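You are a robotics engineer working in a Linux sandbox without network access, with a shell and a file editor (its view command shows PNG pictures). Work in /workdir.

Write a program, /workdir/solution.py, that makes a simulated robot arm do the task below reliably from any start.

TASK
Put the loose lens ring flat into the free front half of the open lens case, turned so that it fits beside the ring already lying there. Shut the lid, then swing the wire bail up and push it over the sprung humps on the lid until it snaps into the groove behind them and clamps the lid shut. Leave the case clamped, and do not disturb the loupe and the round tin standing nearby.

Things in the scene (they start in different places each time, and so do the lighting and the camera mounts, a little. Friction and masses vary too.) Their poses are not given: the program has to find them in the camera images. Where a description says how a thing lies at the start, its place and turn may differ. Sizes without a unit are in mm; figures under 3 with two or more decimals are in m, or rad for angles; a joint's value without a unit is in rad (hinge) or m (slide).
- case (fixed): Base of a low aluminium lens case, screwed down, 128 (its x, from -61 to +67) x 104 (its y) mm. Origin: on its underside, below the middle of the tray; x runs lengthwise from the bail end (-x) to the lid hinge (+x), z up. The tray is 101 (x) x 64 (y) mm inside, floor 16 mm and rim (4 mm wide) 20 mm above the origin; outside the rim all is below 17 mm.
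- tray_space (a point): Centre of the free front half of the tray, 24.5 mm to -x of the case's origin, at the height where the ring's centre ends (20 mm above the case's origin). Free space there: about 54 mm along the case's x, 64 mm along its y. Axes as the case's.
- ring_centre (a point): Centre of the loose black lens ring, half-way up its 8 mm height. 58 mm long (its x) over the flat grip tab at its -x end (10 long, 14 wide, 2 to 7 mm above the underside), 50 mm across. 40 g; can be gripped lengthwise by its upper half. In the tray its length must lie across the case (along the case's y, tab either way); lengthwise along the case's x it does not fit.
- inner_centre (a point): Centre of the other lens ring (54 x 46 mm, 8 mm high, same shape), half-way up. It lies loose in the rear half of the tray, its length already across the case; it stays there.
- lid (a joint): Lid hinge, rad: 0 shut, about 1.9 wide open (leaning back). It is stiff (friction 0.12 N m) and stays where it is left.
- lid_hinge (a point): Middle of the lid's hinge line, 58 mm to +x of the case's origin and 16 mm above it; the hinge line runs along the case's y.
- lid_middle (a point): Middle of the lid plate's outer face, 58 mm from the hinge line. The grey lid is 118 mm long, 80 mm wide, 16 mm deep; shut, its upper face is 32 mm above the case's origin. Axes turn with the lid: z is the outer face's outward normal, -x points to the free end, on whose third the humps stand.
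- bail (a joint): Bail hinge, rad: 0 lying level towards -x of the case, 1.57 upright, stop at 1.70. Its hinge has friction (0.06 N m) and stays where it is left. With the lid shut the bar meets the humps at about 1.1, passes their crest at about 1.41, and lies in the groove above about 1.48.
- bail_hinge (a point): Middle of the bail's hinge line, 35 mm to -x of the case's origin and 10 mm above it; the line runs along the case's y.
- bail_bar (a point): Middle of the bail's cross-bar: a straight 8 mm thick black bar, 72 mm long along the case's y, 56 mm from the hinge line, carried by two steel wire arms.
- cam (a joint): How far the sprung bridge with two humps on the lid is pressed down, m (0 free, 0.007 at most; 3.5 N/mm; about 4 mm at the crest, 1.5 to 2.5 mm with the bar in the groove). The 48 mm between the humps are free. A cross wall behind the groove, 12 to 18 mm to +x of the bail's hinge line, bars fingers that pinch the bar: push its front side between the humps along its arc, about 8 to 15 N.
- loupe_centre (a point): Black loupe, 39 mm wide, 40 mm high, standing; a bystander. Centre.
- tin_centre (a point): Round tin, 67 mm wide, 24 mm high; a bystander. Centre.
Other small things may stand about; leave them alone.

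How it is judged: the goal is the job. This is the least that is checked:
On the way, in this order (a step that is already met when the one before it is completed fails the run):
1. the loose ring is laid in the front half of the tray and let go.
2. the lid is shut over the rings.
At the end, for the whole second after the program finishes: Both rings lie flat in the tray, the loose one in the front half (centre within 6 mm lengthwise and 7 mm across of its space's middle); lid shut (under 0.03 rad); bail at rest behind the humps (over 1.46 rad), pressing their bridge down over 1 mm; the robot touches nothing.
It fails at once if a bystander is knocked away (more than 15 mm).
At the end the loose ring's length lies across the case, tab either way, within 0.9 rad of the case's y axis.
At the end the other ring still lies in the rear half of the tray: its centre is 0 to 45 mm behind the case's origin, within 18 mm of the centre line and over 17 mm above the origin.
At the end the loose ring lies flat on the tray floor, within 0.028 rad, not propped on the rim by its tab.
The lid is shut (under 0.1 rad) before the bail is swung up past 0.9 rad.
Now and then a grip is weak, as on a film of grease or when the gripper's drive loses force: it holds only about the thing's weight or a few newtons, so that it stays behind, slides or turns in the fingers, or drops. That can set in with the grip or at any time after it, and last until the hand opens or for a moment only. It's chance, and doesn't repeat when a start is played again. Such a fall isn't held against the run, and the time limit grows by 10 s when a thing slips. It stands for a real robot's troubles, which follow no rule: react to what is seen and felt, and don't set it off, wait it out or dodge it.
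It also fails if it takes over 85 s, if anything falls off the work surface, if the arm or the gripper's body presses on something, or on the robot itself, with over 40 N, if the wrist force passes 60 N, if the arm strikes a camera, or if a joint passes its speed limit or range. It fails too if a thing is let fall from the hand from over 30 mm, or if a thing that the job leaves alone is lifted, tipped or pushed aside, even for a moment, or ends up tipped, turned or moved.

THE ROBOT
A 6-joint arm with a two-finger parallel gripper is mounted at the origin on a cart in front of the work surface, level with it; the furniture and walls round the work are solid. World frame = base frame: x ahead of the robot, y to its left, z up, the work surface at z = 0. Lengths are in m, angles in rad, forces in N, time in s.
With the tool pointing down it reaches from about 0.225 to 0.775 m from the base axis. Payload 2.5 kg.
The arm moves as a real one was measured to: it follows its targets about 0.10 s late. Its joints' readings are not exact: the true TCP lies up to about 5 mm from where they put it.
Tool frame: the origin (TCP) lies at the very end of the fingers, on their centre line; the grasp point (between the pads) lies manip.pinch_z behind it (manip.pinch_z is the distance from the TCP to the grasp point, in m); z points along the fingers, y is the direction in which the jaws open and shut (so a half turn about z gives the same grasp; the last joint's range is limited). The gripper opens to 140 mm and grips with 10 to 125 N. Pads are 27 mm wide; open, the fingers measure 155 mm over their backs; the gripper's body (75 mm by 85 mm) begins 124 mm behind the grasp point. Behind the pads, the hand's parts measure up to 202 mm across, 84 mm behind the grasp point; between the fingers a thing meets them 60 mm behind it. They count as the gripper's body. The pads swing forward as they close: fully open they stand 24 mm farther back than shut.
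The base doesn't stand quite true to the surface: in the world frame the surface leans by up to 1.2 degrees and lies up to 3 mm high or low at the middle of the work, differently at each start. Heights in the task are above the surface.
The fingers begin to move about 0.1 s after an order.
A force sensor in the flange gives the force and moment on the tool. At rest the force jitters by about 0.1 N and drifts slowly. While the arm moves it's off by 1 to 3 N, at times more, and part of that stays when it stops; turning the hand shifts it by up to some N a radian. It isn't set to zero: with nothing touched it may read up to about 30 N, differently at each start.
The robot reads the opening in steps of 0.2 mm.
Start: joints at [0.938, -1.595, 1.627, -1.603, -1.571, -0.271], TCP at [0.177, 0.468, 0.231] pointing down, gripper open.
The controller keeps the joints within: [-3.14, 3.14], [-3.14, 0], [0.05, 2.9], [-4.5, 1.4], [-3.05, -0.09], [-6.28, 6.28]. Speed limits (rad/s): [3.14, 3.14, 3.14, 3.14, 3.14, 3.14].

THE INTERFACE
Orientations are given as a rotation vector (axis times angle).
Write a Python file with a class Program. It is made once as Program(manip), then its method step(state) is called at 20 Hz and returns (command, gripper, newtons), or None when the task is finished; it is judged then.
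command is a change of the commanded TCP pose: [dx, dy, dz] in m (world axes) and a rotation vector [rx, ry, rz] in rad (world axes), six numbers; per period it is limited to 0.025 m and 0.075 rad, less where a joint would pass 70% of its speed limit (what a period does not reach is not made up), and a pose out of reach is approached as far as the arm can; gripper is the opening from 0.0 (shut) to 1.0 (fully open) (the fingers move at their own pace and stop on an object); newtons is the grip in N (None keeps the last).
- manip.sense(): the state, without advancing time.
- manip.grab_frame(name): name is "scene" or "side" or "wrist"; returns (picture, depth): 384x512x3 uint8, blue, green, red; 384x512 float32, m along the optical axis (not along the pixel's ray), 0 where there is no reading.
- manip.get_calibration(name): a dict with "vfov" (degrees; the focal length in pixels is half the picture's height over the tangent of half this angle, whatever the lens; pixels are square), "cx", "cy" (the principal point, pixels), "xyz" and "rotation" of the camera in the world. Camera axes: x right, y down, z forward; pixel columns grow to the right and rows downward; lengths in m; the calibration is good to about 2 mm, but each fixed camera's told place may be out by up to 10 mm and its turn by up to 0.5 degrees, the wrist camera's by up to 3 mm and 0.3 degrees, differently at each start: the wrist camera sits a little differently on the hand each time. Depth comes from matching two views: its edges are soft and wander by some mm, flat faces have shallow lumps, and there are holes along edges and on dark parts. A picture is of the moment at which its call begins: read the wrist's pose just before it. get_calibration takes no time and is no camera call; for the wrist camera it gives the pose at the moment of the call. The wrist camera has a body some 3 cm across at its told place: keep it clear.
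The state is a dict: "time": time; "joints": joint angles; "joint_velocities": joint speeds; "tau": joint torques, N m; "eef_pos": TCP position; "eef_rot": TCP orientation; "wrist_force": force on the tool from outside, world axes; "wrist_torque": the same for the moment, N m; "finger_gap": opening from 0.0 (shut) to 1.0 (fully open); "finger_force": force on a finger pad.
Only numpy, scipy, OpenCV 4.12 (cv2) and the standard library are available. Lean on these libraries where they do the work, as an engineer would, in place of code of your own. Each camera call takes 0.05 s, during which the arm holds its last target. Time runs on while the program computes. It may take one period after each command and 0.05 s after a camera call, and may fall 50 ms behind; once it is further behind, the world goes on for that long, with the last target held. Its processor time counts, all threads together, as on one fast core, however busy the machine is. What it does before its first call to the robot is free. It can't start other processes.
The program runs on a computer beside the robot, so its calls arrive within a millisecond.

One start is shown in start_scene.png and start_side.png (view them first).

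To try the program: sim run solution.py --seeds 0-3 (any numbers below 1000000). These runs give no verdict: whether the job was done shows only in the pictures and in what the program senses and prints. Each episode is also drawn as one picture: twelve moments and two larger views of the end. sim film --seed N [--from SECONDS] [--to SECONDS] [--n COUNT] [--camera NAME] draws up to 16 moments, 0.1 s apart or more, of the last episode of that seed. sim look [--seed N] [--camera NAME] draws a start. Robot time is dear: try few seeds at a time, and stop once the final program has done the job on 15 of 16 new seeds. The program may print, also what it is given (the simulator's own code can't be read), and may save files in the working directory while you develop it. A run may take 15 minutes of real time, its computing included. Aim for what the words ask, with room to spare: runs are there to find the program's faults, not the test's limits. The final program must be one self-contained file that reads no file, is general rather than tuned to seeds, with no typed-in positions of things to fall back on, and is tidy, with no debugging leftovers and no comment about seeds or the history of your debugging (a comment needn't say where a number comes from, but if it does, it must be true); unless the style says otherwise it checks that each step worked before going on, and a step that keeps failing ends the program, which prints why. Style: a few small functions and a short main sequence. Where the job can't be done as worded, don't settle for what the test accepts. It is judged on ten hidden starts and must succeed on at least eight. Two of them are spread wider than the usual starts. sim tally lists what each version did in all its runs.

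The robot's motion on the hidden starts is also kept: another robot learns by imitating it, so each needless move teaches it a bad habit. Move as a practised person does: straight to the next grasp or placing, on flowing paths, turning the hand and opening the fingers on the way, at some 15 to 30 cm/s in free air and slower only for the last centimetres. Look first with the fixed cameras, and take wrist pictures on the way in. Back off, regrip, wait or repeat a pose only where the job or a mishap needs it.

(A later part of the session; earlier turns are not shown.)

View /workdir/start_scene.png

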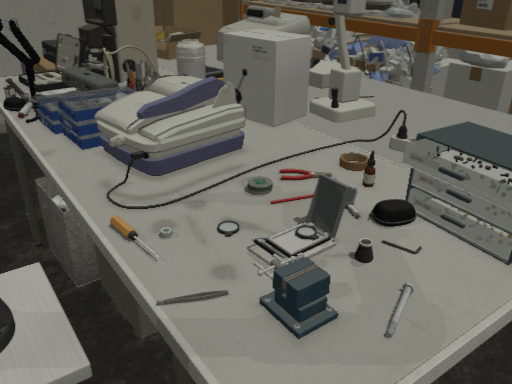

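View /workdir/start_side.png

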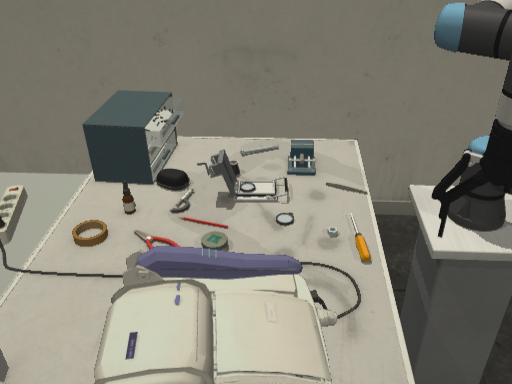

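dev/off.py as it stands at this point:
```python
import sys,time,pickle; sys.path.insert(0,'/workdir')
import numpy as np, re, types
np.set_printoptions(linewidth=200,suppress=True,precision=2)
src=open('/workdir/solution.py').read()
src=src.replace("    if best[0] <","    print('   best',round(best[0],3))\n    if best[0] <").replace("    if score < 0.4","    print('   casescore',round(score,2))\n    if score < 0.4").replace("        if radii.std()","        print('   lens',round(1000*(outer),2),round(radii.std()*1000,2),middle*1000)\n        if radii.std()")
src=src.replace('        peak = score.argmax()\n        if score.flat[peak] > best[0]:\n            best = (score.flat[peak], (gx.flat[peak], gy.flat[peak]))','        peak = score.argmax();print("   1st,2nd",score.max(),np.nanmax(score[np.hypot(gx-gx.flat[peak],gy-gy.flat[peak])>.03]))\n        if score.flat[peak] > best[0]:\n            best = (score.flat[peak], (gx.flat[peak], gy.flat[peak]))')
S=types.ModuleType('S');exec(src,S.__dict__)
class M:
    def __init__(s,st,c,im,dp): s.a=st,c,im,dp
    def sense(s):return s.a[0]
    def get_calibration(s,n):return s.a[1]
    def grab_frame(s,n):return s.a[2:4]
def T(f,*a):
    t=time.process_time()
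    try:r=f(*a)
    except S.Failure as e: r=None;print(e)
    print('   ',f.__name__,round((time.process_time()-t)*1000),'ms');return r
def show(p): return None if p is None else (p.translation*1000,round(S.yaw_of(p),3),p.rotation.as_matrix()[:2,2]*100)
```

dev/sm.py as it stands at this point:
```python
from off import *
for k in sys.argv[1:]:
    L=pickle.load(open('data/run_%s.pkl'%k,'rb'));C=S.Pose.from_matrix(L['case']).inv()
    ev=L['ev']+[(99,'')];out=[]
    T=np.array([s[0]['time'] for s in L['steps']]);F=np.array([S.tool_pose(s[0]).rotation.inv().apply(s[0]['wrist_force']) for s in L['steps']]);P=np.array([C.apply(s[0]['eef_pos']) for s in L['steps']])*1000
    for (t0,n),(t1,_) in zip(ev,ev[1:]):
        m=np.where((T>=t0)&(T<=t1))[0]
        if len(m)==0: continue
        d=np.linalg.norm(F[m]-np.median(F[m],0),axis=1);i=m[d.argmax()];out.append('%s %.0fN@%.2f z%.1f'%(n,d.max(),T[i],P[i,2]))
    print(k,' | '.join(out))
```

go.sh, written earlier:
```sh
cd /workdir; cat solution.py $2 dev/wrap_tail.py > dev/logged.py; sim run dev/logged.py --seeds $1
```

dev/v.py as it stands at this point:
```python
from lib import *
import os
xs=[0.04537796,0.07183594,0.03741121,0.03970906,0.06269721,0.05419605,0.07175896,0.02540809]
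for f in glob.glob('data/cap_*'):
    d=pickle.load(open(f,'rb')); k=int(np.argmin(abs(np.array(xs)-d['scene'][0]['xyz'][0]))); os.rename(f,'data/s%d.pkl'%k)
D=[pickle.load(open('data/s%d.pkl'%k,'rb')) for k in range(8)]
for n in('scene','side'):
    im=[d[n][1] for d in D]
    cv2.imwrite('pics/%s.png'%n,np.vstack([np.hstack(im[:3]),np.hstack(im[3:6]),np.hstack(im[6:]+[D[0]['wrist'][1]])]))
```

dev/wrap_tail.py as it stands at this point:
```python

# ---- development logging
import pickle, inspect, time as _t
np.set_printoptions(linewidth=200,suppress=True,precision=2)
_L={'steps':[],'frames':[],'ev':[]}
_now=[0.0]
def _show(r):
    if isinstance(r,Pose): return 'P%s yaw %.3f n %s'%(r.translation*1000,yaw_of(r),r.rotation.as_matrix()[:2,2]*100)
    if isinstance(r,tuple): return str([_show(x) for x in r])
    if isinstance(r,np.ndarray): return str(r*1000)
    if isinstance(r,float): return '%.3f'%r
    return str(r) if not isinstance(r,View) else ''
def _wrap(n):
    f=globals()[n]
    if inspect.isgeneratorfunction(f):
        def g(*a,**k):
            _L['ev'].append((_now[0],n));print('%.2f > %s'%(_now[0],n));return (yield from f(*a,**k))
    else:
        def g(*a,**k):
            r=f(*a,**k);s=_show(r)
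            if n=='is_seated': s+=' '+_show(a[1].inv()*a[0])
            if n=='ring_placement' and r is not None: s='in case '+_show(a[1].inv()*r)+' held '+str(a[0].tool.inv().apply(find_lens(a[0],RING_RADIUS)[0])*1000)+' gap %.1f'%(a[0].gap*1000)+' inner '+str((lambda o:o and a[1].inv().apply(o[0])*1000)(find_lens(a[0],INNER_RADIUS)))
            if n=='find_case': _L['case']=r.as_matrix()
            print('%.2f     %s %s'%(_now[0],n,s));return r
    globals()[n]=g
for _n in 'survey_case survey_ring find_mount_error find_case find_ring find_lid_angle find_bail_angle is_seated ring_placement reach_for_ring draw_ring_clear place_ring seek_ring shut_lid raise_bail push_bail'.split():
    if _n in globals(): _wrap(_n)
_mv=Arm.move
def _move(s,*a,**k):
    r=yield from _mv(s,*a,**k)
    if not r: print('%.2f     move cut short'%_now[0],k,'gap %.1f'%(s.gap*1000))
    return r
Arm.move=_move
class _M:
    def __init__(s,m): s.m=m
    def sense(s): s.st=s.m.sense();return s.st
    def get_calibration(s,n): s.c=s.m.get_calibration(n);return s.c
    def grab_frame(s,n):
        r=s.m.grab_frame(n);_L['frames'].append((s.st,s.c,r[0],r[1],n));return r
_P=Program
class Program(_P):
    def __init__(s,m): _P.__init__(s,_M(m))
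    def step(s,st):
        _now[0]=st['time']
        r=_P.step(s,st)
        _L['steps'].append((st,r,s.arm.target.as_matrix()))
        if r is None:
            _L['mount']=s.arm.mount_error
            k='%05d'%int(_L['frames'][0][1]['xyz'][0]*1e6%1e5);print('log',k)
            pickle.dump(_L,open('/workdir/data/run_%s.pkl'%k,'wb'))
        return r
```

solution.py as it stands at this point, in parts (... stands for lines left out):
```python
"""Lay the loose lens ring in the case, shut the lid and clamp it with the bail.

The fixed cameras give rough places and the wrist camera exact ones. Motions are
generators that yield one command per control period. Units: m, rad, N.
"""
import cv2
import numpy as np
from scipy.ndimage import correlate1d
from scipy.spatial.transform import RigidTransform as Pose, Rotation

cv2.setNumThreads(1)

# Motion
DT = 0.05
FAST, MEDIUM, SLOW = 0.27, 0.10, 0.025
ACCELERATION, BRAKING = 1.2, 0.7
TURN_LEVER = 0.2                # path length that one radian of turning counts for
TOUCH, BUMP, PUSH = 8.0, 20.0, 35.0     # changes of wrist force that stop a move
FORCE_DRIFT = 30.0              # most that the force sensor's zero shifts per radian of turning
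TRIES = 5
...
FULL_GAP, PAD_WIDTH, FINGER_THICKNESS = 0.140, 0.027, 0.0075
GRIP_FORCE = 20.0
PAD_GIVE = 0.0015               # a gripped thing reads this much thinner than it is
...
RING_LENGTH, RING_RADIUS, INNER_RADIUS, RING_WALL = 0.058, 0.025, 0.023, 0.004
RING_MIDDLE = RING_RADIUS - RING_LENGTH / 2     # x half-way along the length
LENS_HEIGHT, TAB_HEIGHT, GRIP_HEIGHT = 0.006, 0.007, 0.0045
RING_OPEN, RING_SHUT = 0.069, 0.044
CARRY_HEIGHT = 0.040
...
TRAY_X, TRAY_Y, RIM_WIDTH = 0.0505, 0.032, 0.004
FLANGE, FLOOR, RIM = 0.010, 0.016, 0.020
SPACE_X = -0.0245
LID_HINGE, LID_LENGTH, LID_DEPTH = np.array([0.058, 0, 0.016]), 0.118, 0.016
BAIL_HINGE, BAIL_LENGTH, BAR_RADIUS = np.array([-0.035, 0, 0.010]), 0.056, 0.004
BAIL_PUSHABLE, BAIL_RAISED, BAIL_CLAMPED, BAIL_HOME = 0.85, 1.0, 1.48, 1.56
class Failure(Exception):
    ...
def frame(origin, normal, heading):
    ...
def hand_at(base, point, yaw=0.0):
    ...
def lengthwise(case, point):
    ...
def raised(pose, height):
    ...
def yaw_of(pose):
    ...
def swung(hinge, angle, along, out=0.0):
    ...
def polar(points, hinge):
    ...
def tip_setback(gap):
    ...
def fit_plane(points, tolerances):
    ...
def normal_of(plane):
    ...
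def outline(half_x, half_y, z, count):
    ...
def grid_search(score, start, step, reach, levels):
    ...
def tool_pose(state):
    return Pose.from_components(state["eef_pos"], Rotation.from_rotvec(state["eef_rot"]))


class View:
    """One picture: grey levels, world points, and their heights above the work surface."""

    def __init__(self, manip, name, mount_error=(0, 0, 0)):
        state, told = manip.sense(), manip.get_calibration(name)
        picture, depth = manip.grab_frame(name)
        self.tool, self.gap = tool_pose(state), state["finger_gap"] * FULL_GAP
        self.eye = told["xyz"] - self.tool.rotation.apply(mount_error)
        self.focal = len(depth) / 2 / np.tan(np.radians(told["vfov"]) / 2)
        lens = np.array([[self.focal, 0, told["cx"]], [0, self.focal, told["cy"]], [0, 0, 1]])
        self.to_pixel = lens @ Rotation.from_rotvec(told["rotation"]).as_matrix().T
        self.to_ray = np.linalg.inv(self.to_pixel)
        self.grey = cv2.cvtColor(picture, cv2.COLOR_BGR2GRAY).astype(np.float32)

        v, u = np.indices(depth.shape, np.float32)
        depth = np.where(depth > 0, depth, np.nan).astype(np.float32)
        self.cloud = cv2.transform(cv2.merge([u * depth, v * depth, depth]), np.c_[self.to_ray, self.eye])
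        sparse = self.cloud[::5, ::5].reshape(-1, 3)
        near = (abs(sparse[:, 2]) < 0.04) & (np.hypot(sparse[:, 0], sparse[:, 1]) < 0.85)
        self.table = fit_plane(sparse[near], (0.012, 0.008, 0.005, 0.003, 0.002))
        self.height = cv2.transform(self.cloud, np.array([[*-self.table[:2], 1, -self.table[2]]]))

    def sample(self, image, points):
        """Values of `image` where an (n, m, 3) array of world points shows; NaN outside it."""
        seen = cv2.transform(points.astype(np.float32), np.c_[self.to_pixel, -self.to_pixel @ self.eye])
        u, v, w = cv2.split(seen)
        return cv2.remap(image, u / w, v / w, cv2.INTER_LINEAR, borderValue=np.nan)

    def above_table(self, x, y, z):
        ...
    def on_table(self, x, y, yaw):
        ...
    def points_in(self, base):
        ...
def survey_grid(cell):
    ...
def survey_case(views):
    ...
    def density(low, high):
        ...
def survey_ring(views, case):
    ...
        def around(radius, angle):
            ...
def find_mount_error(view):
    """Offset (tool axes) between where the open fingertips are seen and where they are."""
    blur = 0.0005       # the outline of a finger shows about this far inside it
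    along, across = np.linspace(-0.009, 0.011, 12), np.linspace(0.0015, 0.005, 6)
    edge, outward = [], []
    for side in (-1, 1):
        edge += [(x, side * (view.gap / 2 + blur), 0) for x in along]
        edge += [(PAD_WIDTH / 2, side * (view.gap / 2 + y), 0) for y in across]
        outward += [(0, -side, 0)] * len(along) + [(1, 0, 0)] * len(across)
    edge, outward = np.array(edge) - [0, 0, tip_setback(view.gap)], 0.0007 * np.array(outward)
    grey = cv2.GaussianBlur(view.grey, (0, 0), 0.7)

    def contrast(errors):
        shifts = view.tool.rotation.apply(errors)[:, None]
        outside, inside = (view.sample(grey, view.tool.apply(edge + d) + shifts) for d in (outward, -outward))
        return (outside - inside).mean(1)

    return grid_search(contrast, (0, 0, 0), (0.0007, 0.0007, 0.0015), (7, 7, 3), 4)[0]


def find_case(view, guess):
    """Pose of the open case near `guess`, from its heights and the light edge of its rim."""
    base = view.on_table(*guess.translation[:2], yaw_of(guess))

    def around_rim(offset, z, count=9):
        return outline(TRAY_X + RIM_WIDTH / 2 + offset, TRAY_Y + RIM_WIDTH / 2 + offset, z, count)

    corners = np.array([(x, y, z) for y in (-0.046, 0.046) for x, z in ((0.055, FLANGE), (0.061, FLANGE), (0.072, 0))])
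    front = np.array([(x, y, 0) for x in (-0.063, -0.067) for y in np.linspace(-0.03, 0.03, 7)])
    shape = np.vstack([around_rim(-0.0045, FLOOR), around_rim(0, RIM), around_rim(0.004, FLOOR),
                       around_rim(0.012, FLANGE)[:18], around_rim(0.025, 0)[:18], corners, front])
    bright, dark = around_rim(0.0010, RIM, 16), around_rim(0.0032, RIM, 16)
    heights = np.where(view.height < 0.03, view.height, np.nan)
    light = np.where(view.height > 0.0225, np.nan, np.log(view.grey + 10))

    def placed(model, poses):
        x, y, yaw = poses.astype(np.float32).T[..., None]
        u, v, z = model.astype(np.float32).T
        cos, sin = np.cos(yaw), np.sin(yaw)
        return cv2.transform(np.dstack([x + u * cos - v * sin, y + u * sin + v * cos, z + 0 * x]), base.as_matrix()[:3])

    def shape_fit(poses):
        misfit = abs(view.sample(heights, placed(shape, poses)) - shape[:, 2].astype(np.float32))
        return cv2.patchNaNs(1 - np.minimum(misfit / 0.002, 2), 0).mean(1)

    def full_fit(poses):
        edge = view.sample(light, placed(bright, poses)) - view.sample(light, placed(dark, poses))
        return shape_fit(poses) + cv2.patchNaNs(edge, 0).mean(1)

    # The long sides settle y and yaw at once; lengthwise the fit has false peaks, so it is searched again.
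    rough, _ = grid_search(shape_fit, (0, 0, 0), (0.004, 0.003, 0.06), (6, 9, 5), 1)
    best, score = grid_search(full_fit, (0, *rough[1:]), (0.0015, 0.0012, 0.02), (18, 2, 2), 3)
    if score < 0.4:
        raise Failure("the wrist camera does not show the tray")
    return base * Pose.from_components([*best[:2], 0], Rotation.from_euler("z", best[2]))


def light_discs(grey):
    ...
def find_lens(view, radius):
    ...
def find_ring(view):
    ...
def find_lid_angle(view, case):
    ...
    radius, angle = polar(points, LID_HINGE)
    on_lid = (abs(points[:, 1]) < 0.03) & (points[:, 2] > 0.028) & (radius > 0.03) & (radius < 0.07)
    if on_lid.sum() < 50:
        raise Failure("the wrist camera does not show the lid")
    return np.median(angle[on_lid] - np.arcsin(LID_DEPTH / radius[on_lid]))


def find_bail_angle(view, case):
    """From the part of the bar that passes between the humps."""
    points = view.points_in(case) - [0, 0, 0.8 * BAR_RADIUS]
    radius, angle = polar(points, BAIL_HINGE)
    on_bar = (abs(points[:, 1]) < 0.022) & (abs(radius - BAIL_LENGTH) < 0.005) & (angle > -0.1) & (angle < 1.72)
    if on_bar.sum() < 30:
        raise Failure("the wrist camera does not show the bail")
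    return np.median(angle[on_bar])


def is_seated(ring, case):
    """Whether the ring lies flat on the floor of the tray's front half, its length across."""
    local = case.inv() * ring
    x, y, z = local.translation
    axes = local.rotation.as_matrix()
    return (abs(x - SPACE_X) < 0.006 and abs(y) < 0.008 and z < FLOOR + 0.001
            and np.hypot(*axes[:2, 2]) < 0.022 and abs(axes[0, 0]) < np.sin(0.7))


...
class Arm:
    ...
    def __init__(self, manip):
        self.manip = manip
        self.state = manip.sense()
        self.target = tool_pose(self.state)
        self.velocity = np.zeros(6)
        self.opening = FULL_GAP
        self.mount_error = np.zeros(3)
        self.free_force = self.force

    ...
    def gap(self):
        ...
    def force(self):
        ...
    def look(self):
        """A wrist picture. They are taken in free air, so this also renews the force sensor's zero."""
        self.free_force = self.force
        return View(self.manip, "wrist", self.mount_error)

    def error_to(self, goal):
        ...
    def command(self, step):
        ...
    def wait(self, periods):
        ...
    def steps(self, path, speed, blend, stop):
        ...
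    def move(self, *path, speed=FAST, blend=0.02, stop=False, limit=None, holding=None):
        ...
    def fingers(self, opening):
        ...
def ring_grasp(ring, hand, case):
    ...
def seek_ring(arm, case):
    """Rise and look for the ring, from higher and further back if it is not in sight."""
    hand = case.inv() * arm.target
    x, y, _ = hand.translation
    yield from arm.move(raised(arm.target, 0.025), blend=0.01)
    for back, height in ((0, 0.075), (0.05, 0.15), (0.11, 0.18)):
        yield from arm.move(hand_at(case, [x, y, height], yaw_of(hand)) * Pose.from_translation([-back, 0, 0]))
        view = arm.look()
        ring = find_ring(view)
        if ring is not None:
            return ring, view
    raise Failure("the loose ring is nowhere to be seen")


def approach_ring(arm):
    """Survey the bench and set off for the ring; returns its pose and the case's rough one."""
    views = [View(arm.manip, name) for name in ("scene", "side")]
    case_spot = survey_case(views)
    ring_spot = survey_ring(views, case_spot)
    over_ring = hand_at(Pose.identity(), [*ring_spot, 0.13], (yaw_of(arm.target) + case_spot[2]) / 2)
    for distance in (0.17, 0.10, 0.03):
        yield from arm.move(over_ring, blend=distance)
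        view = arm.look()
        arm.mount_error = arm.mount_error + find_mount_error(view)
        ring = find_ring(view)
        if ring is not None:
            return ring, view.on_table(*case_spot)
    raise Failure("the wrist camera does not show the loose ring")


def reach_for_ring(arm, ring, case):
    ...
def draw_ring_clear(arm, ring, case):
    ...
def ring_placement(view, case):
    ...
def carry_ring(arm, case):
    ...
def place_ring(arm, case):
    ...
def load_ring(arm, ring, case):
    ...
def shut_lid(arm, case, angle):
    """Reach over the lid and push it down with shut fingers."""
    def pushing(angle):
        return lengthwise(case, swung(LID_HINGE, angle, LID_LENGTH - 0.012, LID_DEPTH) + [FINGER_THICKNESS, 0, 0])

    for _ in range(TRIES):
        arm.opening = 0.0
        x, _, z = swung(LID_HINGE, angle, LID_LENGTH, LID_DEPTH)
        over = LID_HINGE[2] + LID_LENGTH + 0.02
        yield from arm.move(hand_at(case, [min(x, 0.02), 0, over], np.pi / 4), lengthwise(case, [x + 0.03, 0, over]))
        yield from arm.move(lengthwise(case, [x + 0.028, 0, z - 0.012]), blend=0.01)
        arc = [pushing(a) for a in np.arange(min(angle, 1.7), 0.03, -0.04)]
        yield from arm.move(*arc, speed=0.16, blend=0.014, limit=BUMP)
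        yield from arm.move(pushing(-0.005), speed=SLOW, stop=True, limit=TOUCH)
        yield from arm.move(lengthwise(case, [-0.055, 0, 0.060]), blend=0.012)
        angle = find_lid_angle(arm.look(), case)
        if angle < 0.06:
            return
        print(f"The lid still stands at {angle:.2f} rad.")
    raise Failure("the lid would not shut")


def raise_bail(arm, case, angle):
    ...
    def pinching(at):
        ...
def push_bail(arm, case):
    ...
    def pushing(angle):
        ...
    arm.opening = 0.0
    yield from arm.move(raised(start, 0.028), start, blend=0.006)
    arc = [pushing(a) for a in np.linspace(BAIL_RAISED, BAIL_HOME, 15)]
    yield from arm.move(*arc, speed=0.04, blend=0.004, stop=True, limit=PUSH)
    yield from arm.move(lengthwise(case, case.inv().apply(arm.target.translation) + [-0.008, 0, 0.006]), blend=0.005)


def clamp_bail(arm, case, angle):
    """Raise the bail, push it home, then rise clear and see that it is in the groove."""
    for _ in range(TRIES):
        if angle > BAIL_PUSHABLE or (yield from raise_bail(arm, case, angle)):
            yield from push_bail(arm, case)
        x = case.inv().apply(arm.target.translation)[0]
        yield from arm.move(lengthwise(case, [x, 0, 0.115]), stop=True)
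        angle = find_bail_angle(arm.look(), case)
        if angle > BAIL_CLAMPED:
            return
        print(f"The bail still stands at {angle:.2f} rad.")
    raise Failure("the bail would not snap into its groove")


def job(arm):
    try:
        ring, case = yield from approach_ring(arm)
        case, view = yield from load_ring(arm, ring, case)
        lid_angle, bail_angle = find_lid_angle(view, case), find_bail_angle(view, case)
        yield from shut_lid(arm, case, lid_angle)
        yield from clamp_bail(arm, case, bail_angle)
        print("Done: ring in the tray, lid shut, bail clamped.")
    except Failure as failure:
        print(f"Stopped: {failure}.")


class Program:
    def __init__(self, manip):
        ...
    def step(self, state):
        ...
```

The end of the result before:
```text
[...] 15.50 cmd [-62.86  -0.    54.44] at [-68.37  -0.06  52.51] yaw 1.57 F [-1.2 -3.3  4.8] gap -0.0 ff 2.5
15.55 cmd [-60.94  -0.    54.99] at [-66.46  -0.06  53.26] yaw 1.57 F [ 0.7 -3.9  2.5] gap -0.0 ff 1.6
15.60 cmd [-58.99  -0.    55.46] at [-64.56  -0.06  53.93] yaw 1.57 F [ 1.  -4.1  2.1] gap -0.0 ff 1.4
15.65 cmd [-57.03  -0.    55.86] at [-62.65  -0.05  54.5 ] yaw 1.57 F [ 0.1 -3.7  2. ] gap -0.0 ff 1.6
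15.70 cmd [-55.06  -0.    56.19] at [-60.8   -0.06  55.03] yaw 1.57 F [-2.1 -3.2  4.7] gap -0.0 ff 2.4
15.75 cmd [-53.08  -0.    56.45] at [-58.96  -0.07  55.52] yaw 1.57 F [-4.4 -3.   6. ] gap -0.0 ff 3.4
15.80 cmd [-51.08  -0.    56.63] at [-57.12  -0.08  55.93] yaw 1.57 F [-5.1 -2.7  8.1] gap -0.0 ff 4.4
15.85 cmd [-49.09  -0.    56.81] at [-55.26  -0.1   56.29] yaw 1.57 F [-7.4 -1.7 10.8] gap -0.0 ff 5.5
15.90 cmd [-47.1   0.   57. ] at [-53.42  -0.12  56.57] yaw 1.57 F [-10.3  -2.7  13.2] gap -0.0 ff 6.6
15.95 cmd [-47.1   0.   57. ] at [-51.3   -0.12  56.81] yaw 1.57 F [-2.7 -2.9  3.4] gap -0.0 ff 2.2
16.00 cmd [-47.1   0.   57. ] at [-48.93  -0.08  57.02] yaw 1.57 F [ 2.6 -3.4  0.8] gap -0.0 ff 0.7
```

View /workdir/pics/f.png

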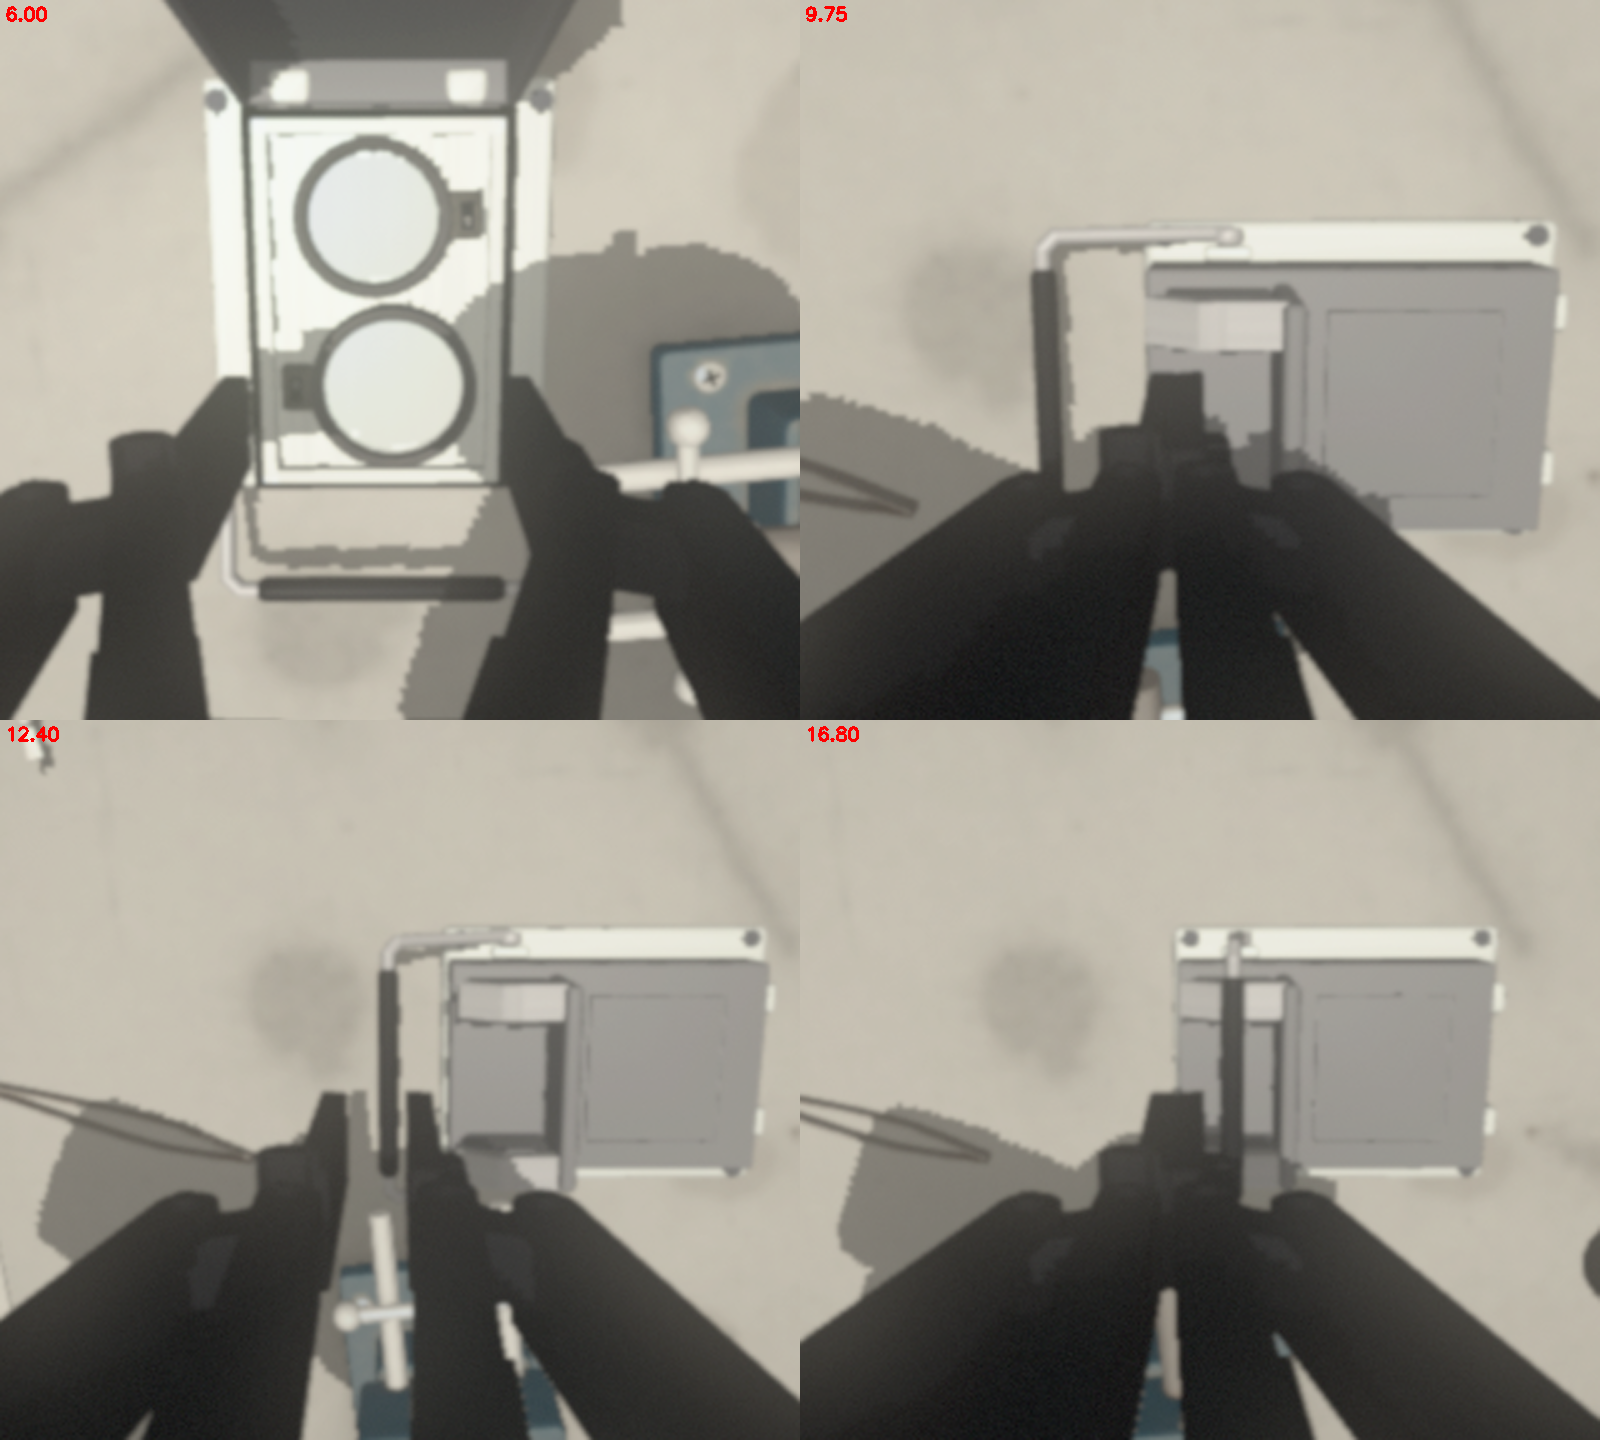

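```bash
cd /workdir; cat > dev/t8.py <<'E'
from off import *
import glob,cv2
ims=[]
for k in sorted(glob.glob('data/run_*')):
    L=pickle.load(open(k,'rb'));print(k)
    for f in L['frames'][2:]:
        v=S.View(M(*f[:4]),'wrist')
        if v.gap>.06: print('    %.2f gap %.0f'%(f[0]['time'],v.gap*1000),S.find_mount_error(v)*1000)
L=pickle.load(open('data/run_30879.pkl','rb'))
cv2.imwrite('pics/f.png',np.vstack([cv2.resize(f[2][150:330,60:460],None,fx=3,fy=3) for f in L['frames'][2:4]]))
E
python3 dev/t8.py
```

View /workdir/pics/f.png

```text
data/run_25408.pkl
    1.65 gap 140 [-0.81 -1.19 -1.5 ]
    2.75 gap 72 [-0.83 -1.23 -0.61]
    6.80 gap 72 [-0.86 -1.19 -0.83]
    7.40 gap 72 [-0.54 -1.16 -1.98]
    10.20 gap 72 [-2.49 -2.63  5.58]
data/run_30879.pkl
    1.70 gap 140 [ 2.42 -0.91  1.14]
    2.70 gap 69 [-2.27 -0.77  1.52]
    6.00 gap 69 [-2.61 -1.57  2.83]
data/run_36418.pkl
    1.40 gap 140 [-1.33 -1.23 -1.28]
    2.55 gap 72 [-1.32 -1.23 -1.43]
    5.30 gap 72 [-0.86 -1.36 -0.83]
    5.60 gap 72 [-1.4  -1.33 -1.14]
    9.50 gap 72 [-1.4  -1.23 -1.14]
    10.05 gap 72 [-1.48 -1.24 -0.67]
    13.75 gap 72 [-3.12 -2.84  5.53]
data/run_37411.pkl
    1.81 gap 140 [-2.45  0.16 -0.24]
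    3.31 gap 72 [-2.36  0.16 -0.34]
    6.76 gap 72 [-1.75  0.28 -2.7 ]
data/run_39709.pkl
    1.80 gap 140 [-0.14 -0.53 -2.  ]
    3.40 gap 72 [-0.59 -0.63 -1.74]
    6.30 gap 72 [-0.49 -0.49 -2.1 ]
    7.45 gap 72 [-0.57 -0.59 -1.88]
    11.50 gap 72 [-2.69 -2.59  6.37]
data/run_45377.pkl
    1.65 gap 140 [-2.03  0.17 -1.74]
    2.40 gap 72 [-2.21  0.07 -0.8 ]
    5.90 gap 72 [-3.89 -1.64  5.58]
data/run_54196.pkl
    1.45 gap 140 [1.91 0.35 0.17]
    2.80 gap 72 [1.44 0.28 1.4 ]
    7.90 gap 72 [1.44 0.32 1.31]
    8.80 gap 72 [1.4  0.28 1.5 ]
    11.70 gap 72 [ 0.2  -1.16  6.37]
data/run_62697.pkl
    1.85 gap 140 [ 0.21 -0.49  1.88]
    3.50 gap 72 [-0.09 -0.46  2.26]
    7.65 gap 72 [-0.56 -1.94  6.37]
data/run_71758.pkl
    1.56 gap 140 [-0.53  0.35 -2.9 ]
    2.31 gap 72 [-1.    0.32 -2.35]
    6.96 gap 72 [-0.98  0.32 -2.76]
    7.76 gap 72 [-0.46  0.35 -2.36]
    8.56 gap 72 [-0.96  0.35 -2.69]
    11.91 gap 72 [-3.12 -1.51  5.65]
data/run_71835.pkl
    1.75 gap 140 [-1.57 -2.59 -0.95]
    3.10 gap 72 [-1.72 -2.73 -0.06]
    6.30 gap 72 [-1.8  -2.78  0.25]
    6.60 gap 72 [-3.36 -3.96  6.18]
    9.35 gap 72 [-3.19 -3.96  5.68]
```

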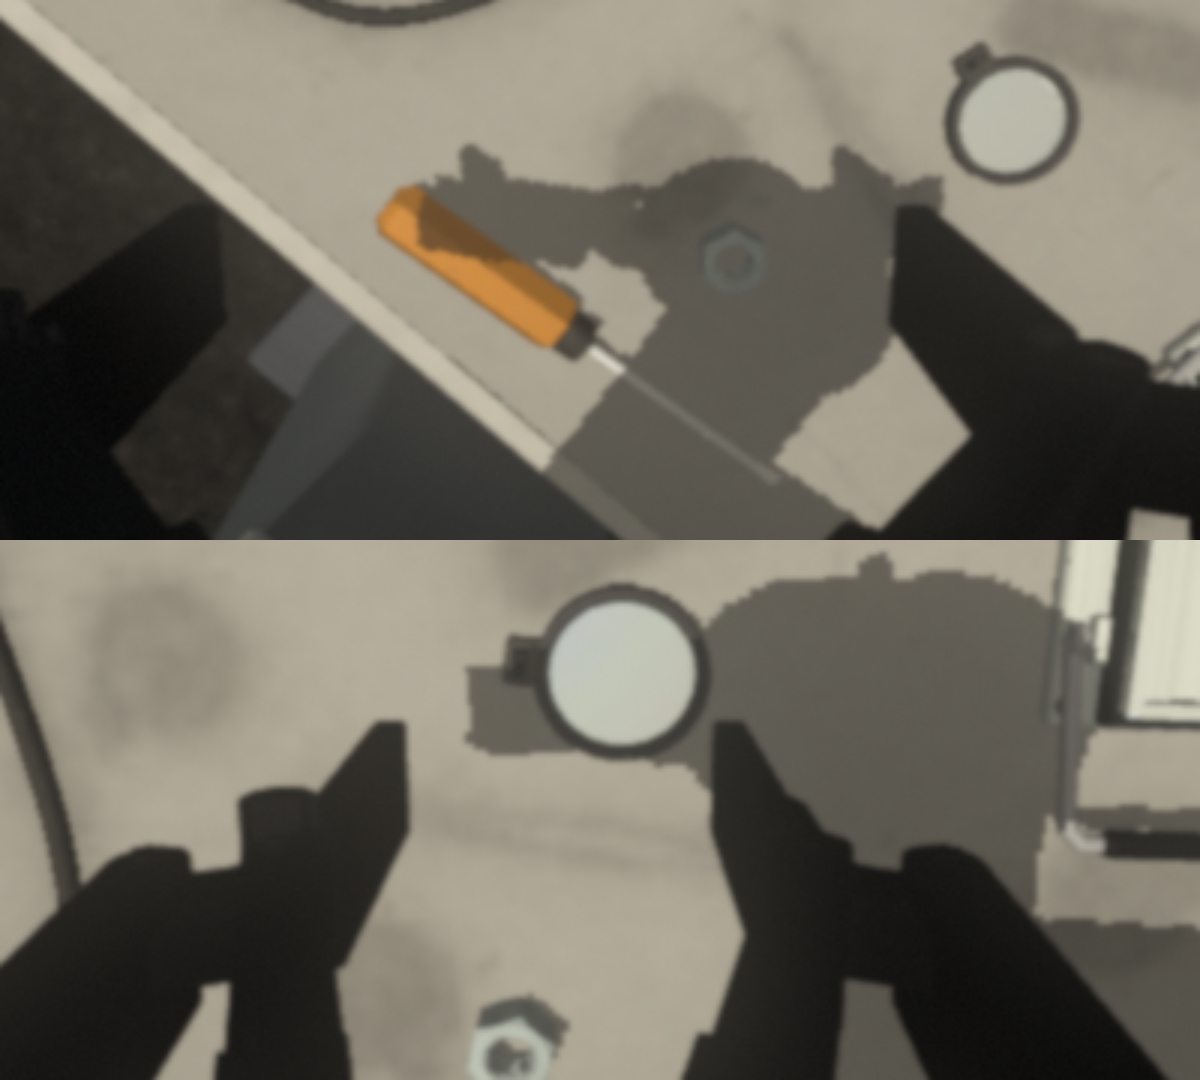

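```bash
cd /workdir; python3 - <<'E'
s=open('solution.py').read()
def rep(a,b):
    global s
    assert a in s,a
    s=s.replace(a,b)
a=s.index("    grey = cv2.GaussianBlur(view.grey, (0, 0), 0.7)");b=s.index("def find_case(")
s=s[:a]+'''    grey = cv2.GaussianBlur(view.grey, (0, 0), 0.7)

    def contrast(image, errors):
        shifts = view.tool.rotation.apply(errors)[:, None]
        outside, inside = (view.sample(image, view.tool.apply(edge + d) + shifts) for d in (outward, -outward))
        return (outside - inside).mean(1)

    # Only edges of finger-black count at first, so that shadows and things behind cannot attract the fit.
    black = np.median(view.sample(grey, view.tool.apply(edge - 5 * outward)[None]))
    capped = np.minimum(grey, black + 30)
    rough, _ = grid_search(partial(contrast, capped), (0, 0, 0), (0.0007, 0.0007, 0.002), (7, 7, 4), 1)
    return grid_search(partial(contrast, grey), rough, (0.0004, 0.0004, 0.001), (3, 2, 4), 3)[0]


'''+s[b:]
rep('''import cv2
''','''from functools import partial

import cv2
''')
a=s.index("def find_bail_angle(");b=s.index("def is_seated(")
s=s[:a]+'''def find_bail(view, case):
    """The bail's angle, and the case's pose moved lengthwise to agree with where the bar is seen."""
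    points = view.points_in(case)
    rays = points - case.inv().apply(view.eye)
    points += np.pi / 4 * BAR_RADIUS * rays / np.linalg.norm(rays, axis=1, keepdims=True)    # skin to axis
    radius, angle = polar(points, BAIL_HINGE)
    on_bar = (abs(points[:, 1]) < 0.022) & (abs(radius - BAIL_LENGTH) < 0.008) & (angle > -0.1) & (angle < 1.7)
    if on_bar.sum() < 30:
        raise Failure("the wrist camera does not show the bail")
    bar = np.median(points[on_bar], 0)
    angle = polar(bar, BAIL_HINGE)[1]
    if angle < BAIL_PUSHABLE:       # while it is low, the bar's height alone tells the angle
        angle = np.arcsin((bar[2] - BAIL_HINGE[2]) / BAIL_LENGTH)
    shift = bar[0] - swung(BAIL_HINGE, angle, BAIL_LENGTH)[0]
    return angle, case * Pose.from_translation([shift, 0, 0])


'''+s[b:]
rep('''    """Reach over the lid and push it down with shut fingers."""''','''    """Reach over the lid and push it down with shut fingers; returns the picture that shows it shut."""''')
rep('''        angle = find_lid_angle(arm.look(), case)
        if angle < 0.06:
            return
''','''        view = arm.look()
        angle = find_lid_angle(view, case)
        if angle < 0.06:
            return view
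''')
rep('''def clamp_bail(arm, case, angle):
    """Raise the bail, push it home, then rise clear and see that it is in the groove."""
''','''def clamp_bail(arm, case, view):
    """Raise the bail, push it home, then rise clear and see that it is in the groove."""
    angle, case = find_bail(view, case)
''')
rep("        angle = find_bail_angle(arm.look(), case)\n","        angle, case = find_bail(arm.look(), case)\n")
rep('''        lid_angle, bail_angle = find_lid_angle(view, case), find_bail_angle(view, case)
        yield from shut_lid(arm, case, lid_angle)
        yield from clamp_bail(arm, case, bail_angle)
''','''        view = yield from shut_lid(arm, case, find_lid_angle(view, case))
        yield from clamp_bail(arm, case, view)
''')
open('solution.py','w').write(s)
E
sed -i 's/find_bail_angle/find_bail/' dev/wrap_tail.py
cat >> dev/t8.py <<'E'
print('start frames')
for k in range(8):
    d=pickle.load(open('data/s%d.pkl'%k,'rb'));print('   ',S.find_mount_error(S.View(M(d['state'],*d['wrist']),'wrist'))*1000)
for k in sorted(glob.glob('data/run_*')):
    L=pickle.load(open(k,'rb'));C=S.Pose.from_matrix(L['case']);t=[t for t,n in L['ev'] if n=='shut_lid'][0]
    V=[S.View(M(*f[:4]),'wrist',L['mount']) for f in L['frames'] if f[0]['time']>t+.01]
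    print(k,[(round(float(a),3),round(float(C.inv().apply(c.translation)[0])*1000,2)) for a,c in (S.find_bail(v,C) for v in V)])
E
python3 dev/t8.py
```

```text
data/run_25408.pkl
    1.65 gap 140 [-0.76 -1.22 -1.6 ]
    2.75 gap 72 [-0.78 -1.2  -0.88]
    6.80 gap 72 [-0.76 -1.2  -1.2 ]
    7.40 gap 72 [-0.54 -1.16 -2.  ]
    10.20 gap 72 [-2.36 -2.6   5.12]
data/run_30879.pkl
    1.70 gap 140 [-2.55  0.42  4.8 ]
    2.70 gap 69 [-2.12 -0.76  0.96]
    6.00 gap 69 [-2.56 -1.58  2.64]
data/run_36418.pkl
    1.40 gap 140 [-1.36 -1.2  -1.24]
    2.55 gap 72 [-1.32 -1.24 -1.44]
    5.30 gap 72 [-0.76 -1.4  -1.2 ]
    5.60 gap 72 [-1.22 -1.34 -1.68]
    9.50 gap 72 [-1.39 -1.24 -1.28]
    10.05 gap 72 [-1.39 -1.3  -1.04]
    13.75 gap 72 [-2.95 -2.8   4.96]
data/run_37411.pkl
    1.81 gap 140 [-2.46  0.16 -0.24]
    3.31 gap 72 [-2.23  0.16 -0.88]
    6.76 gap 72 [-1.92  0.24 -2.04]
data/run_39709.pkl
    1.80 gap 140 [-0.08 -0.54 -2.16]
    3.40 gap 72 [-0.62 -0.6  -1.68]
    6.30 gap 72 [-0.29 -0.52 -2.88]
    7.45 gap 72 [-0.56 -0.6  -1.6 ]
    11.50 gap 72 [-0.19 -0.46 -3.28]
data/run_45377.pkl
    1.65 gap 140 [-2.07  0.11 -1.68]
    2.40 gap 72 [-2.06  0.16 -1.52]
    5.90 gap 72 [-3.96 -1.66  5.8 ]
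data/run_54196.pkl
    1.45 gap 140 [1.9  0.3  0.32]
    2.80 gap 72 [1.64 0.3  0.56]
    7.90 gap 72 [1.57 0.3  0.72]
    8.80 gap 72 [1.57 0.24 0.72]
    11.70 gap 72 [ 0.48 -1.16  5.12]
data/run_62697.pkl
    1.85 gap 140 [ 0.22 -0.48  1.84]
    3.50 gap 72 [ 0.15 -0.46  1.12]
    7.65 gap 72 [-1.64 -2.26 10.4 ]
data/run_71758.pkl
    1.56 gap 140 [-0.6   0.36 -2.84]
    2.31 gap 72 [-0.78  0.3  -3.04]
    6.96 gap 72 [-0.99  0.3  -2.88]
    7.76 gap 72 [-0.54  0.36 -2.24]
    8.56 gap 72 [-0.83  0.3  -3.04]
    11.91 gap 72 [-2.48 -1.44  3.12]
data/run_71835.pkl
    1.75 gap 140 [-1.6  -2.66 -1.  ]
    3.10 gap 72 [-1.73 -2.74  0.08]
    6.30 gap 72 [-1.8  -2.74  0.4 ]
    6.60 gap 72 [-3.42 -3.96  6.56]
    9.35 gap 72 [-3.26 -4.    5.96]
start frames
    [-1.94  0.2  -1.64]
    [-1.56 -2.5  -1.  ]
    [-2.41  0.24 -0.32]
    [-0.08 -0.46 -2.  ]
    [ 0.43 -0.46  1.68]
    [1.96 0.3  0.  ]
    [-0.44  0.46 -2.84]
    [-0.7  -1.16 -1.4 ]
data/run_25408.pkl [(0.085, -0.57), (0.852, 0.02), (1.561, -0.0)]
data/run_30879.pkl [(0.199, 4.29), (0.579, 3.58), (1.559, 0.0)]
data/run_36418.pkl [(0.083, 0.1), (1.551, -0.0)]
data/run_37411.pkl [(0.172, 0.17), (1.545, -0.0)]
data/run_39709.pkl [(0.292, 0.19), (0.308, -0.2), (1.551, 0.0)]
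data/run_45377.pkl [(0.085, -0.73), (0.665, -0.62), (1.553, 0.0)]
data/run_54196.pkl [(0.118, -0.29), (0.854, -0.36), (1.552, 0.0)]
data/run_62697.pkl [(0.281, 0.44), (1.566, -0.0)]
data/run_71758.pkl [(0.081, 0.18), (0.759, -0.21), (1.552, 0.0)]
data/run_71835.pkl [(0.118, 0.01), (1.552, 0.0)]
```

```bash
cd /workdir; python3 - <<'E'
s=open('solution.py').read()
def rep(a,b):
    global s
    assert a in s,a
    s=s.replace(a,b)
rep("def __init__(self, manip, name, mount_error=(0, 0, 0)):","def __init__(self, manip, name):")
rep('self.eye = told["xyz"] - self.tool.rotation.apply(mount_error)','self.eye = np.array(told["xyz"])')
rep('''    def sample(self''','''    def shift(self, offset):
        """Move the camera, and all that it saw, by `offset`."""
        self.eye += offset
        self.cloud += offset.astype(np.float32)
        self.table[2] += offset[2] - self.table[:2] @ offset[:2]

    def sample(self''')
rep("        self.mount_error = np.zeros(3)\n","        self.mount_errors = []\n")
rep('''        """A wrist picture. They are taken in free air, so this also renews the force sensor's zero."""
        self.free_force = self.force
        return View(self.manip, "wrist", self.mount_error)
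''','''        """A wrist picture, corrected for how the first three show the camera to sit on the hand.

        Pictures are taken in free air, so this also renews the force sensor's zero.
        """
        self.free_force = self.force
        view = View(self.manip, "wrist")
        if len(self.mount_errors) < 3:
            self.mount_errors.append(find_mount_error(view))
        view.shift(-view.tool.rotation.apply(np.median(self.mount_errors, 0)))
        return view
''')
rep("        arm.mount_error = arm.mount_error + find_mount_error(view)\n","")
rep('''    case_spot = survey_case(views)
''','''    arm.look()
    case_spot = survey_case(views)
''')
rep("    arm.look()\n    case_spot","    arm.look()      # a first sight of the fingertips\n    case_spot")
open('solution.py','w').write(s)
E
sed -i "s/s.arm.mount_error/np.median(s.arm.mount_errors,0)/" dev/wrap_tail.py; bash dev/go.sh 108-108 | tee dev/last.txt;python3 dev/sm.py 30879
```

```text
seed 108: ran (15.85 s)
  peaks (forces smoothed over 0.04 s; joint_speed as a share of its limit): {'wrist_N': 18.58, 'joint_speed': 0.36}
  printed:
    0.00     find_mount_error [-2.2  -0.8   1.24]
    0.00     survey_case ['0.546', '-0.112', '-0.131']
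    0.00     survey_ring ['0.508', '0.059']
    1.70     find_mount_error [-2.55  0.42  4.8 ]
    1.70     find_ring P[512.6   69.42   5.22] yaw -1.745 n [-2.93 -2.05]
    1.70 > reach_for_ring
    2.70     find_mount_error [-2.09 -0.76  0.96]
    2.70     find_ring P[514.06  66.98   3.21] yaw -1.763 n [-1.6  -0.83]
    3.70 > place_ring
    4.55     find_case P[ 548.96 -107.48    2.25] yaw -0.078 n [-1.88 -1.05]
    5.00     find_case P[ 548.93 -107.76    2.38] yaw -0.093 n [-1.9  -1.05]
    5.00     ring_placement in case P[-23.66   0.18  19.09] yaw -0.000 n [-0.13 -0.01] held [0.18 4.18 2.09] gap 56.2 inner [26.55  1.58 15.78]
    5.80 > seek_ring
    6.05     find_ring P[ 524.77 -109.88   17.72] yaw -1.658 n [-1.65 -0.28]
    6.05     find_case P[ 548.92 -107.95    2.43] yaw -0.085 n [-1.9  -1.05]
    6.05     is_seated True P[-23.62  -3.78  15.76] yaw -1.573 n [0.19 0.79]
    6.05     find_lid_angle 1.676
    6.05 > shut_lid
    9.85     find_lid_angle 0.017
    9.85     find_bail ['0.199', 'P[ 548.64 -107.93    2.43] yaw -0.085 n [-1.9  -1.05]']
    9.85 > raise_bail
    12.00 > push_bail
    14.50     find_bail ['1.554', 'P[ 548.64 -107.93    2.43] yaw -0.085 n [-1.9  -1.05]']
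    Done: ring in the tray, lid shut, bail clamped.
    log 30879
seed 108 drawn, picture: /workdir/pics/film_36_108.png
1 run
30879 reach_for_ring 13N@1.70 z160.6 | place_ring 4N@3.70 z1.4 | seek_ring 1N@5.80 z19.0 | shut_lid 22N@6.30 z74.9 | raise_bail 7N@11.55 z45.0 | push_bail 21N@13.50 z56.0
```

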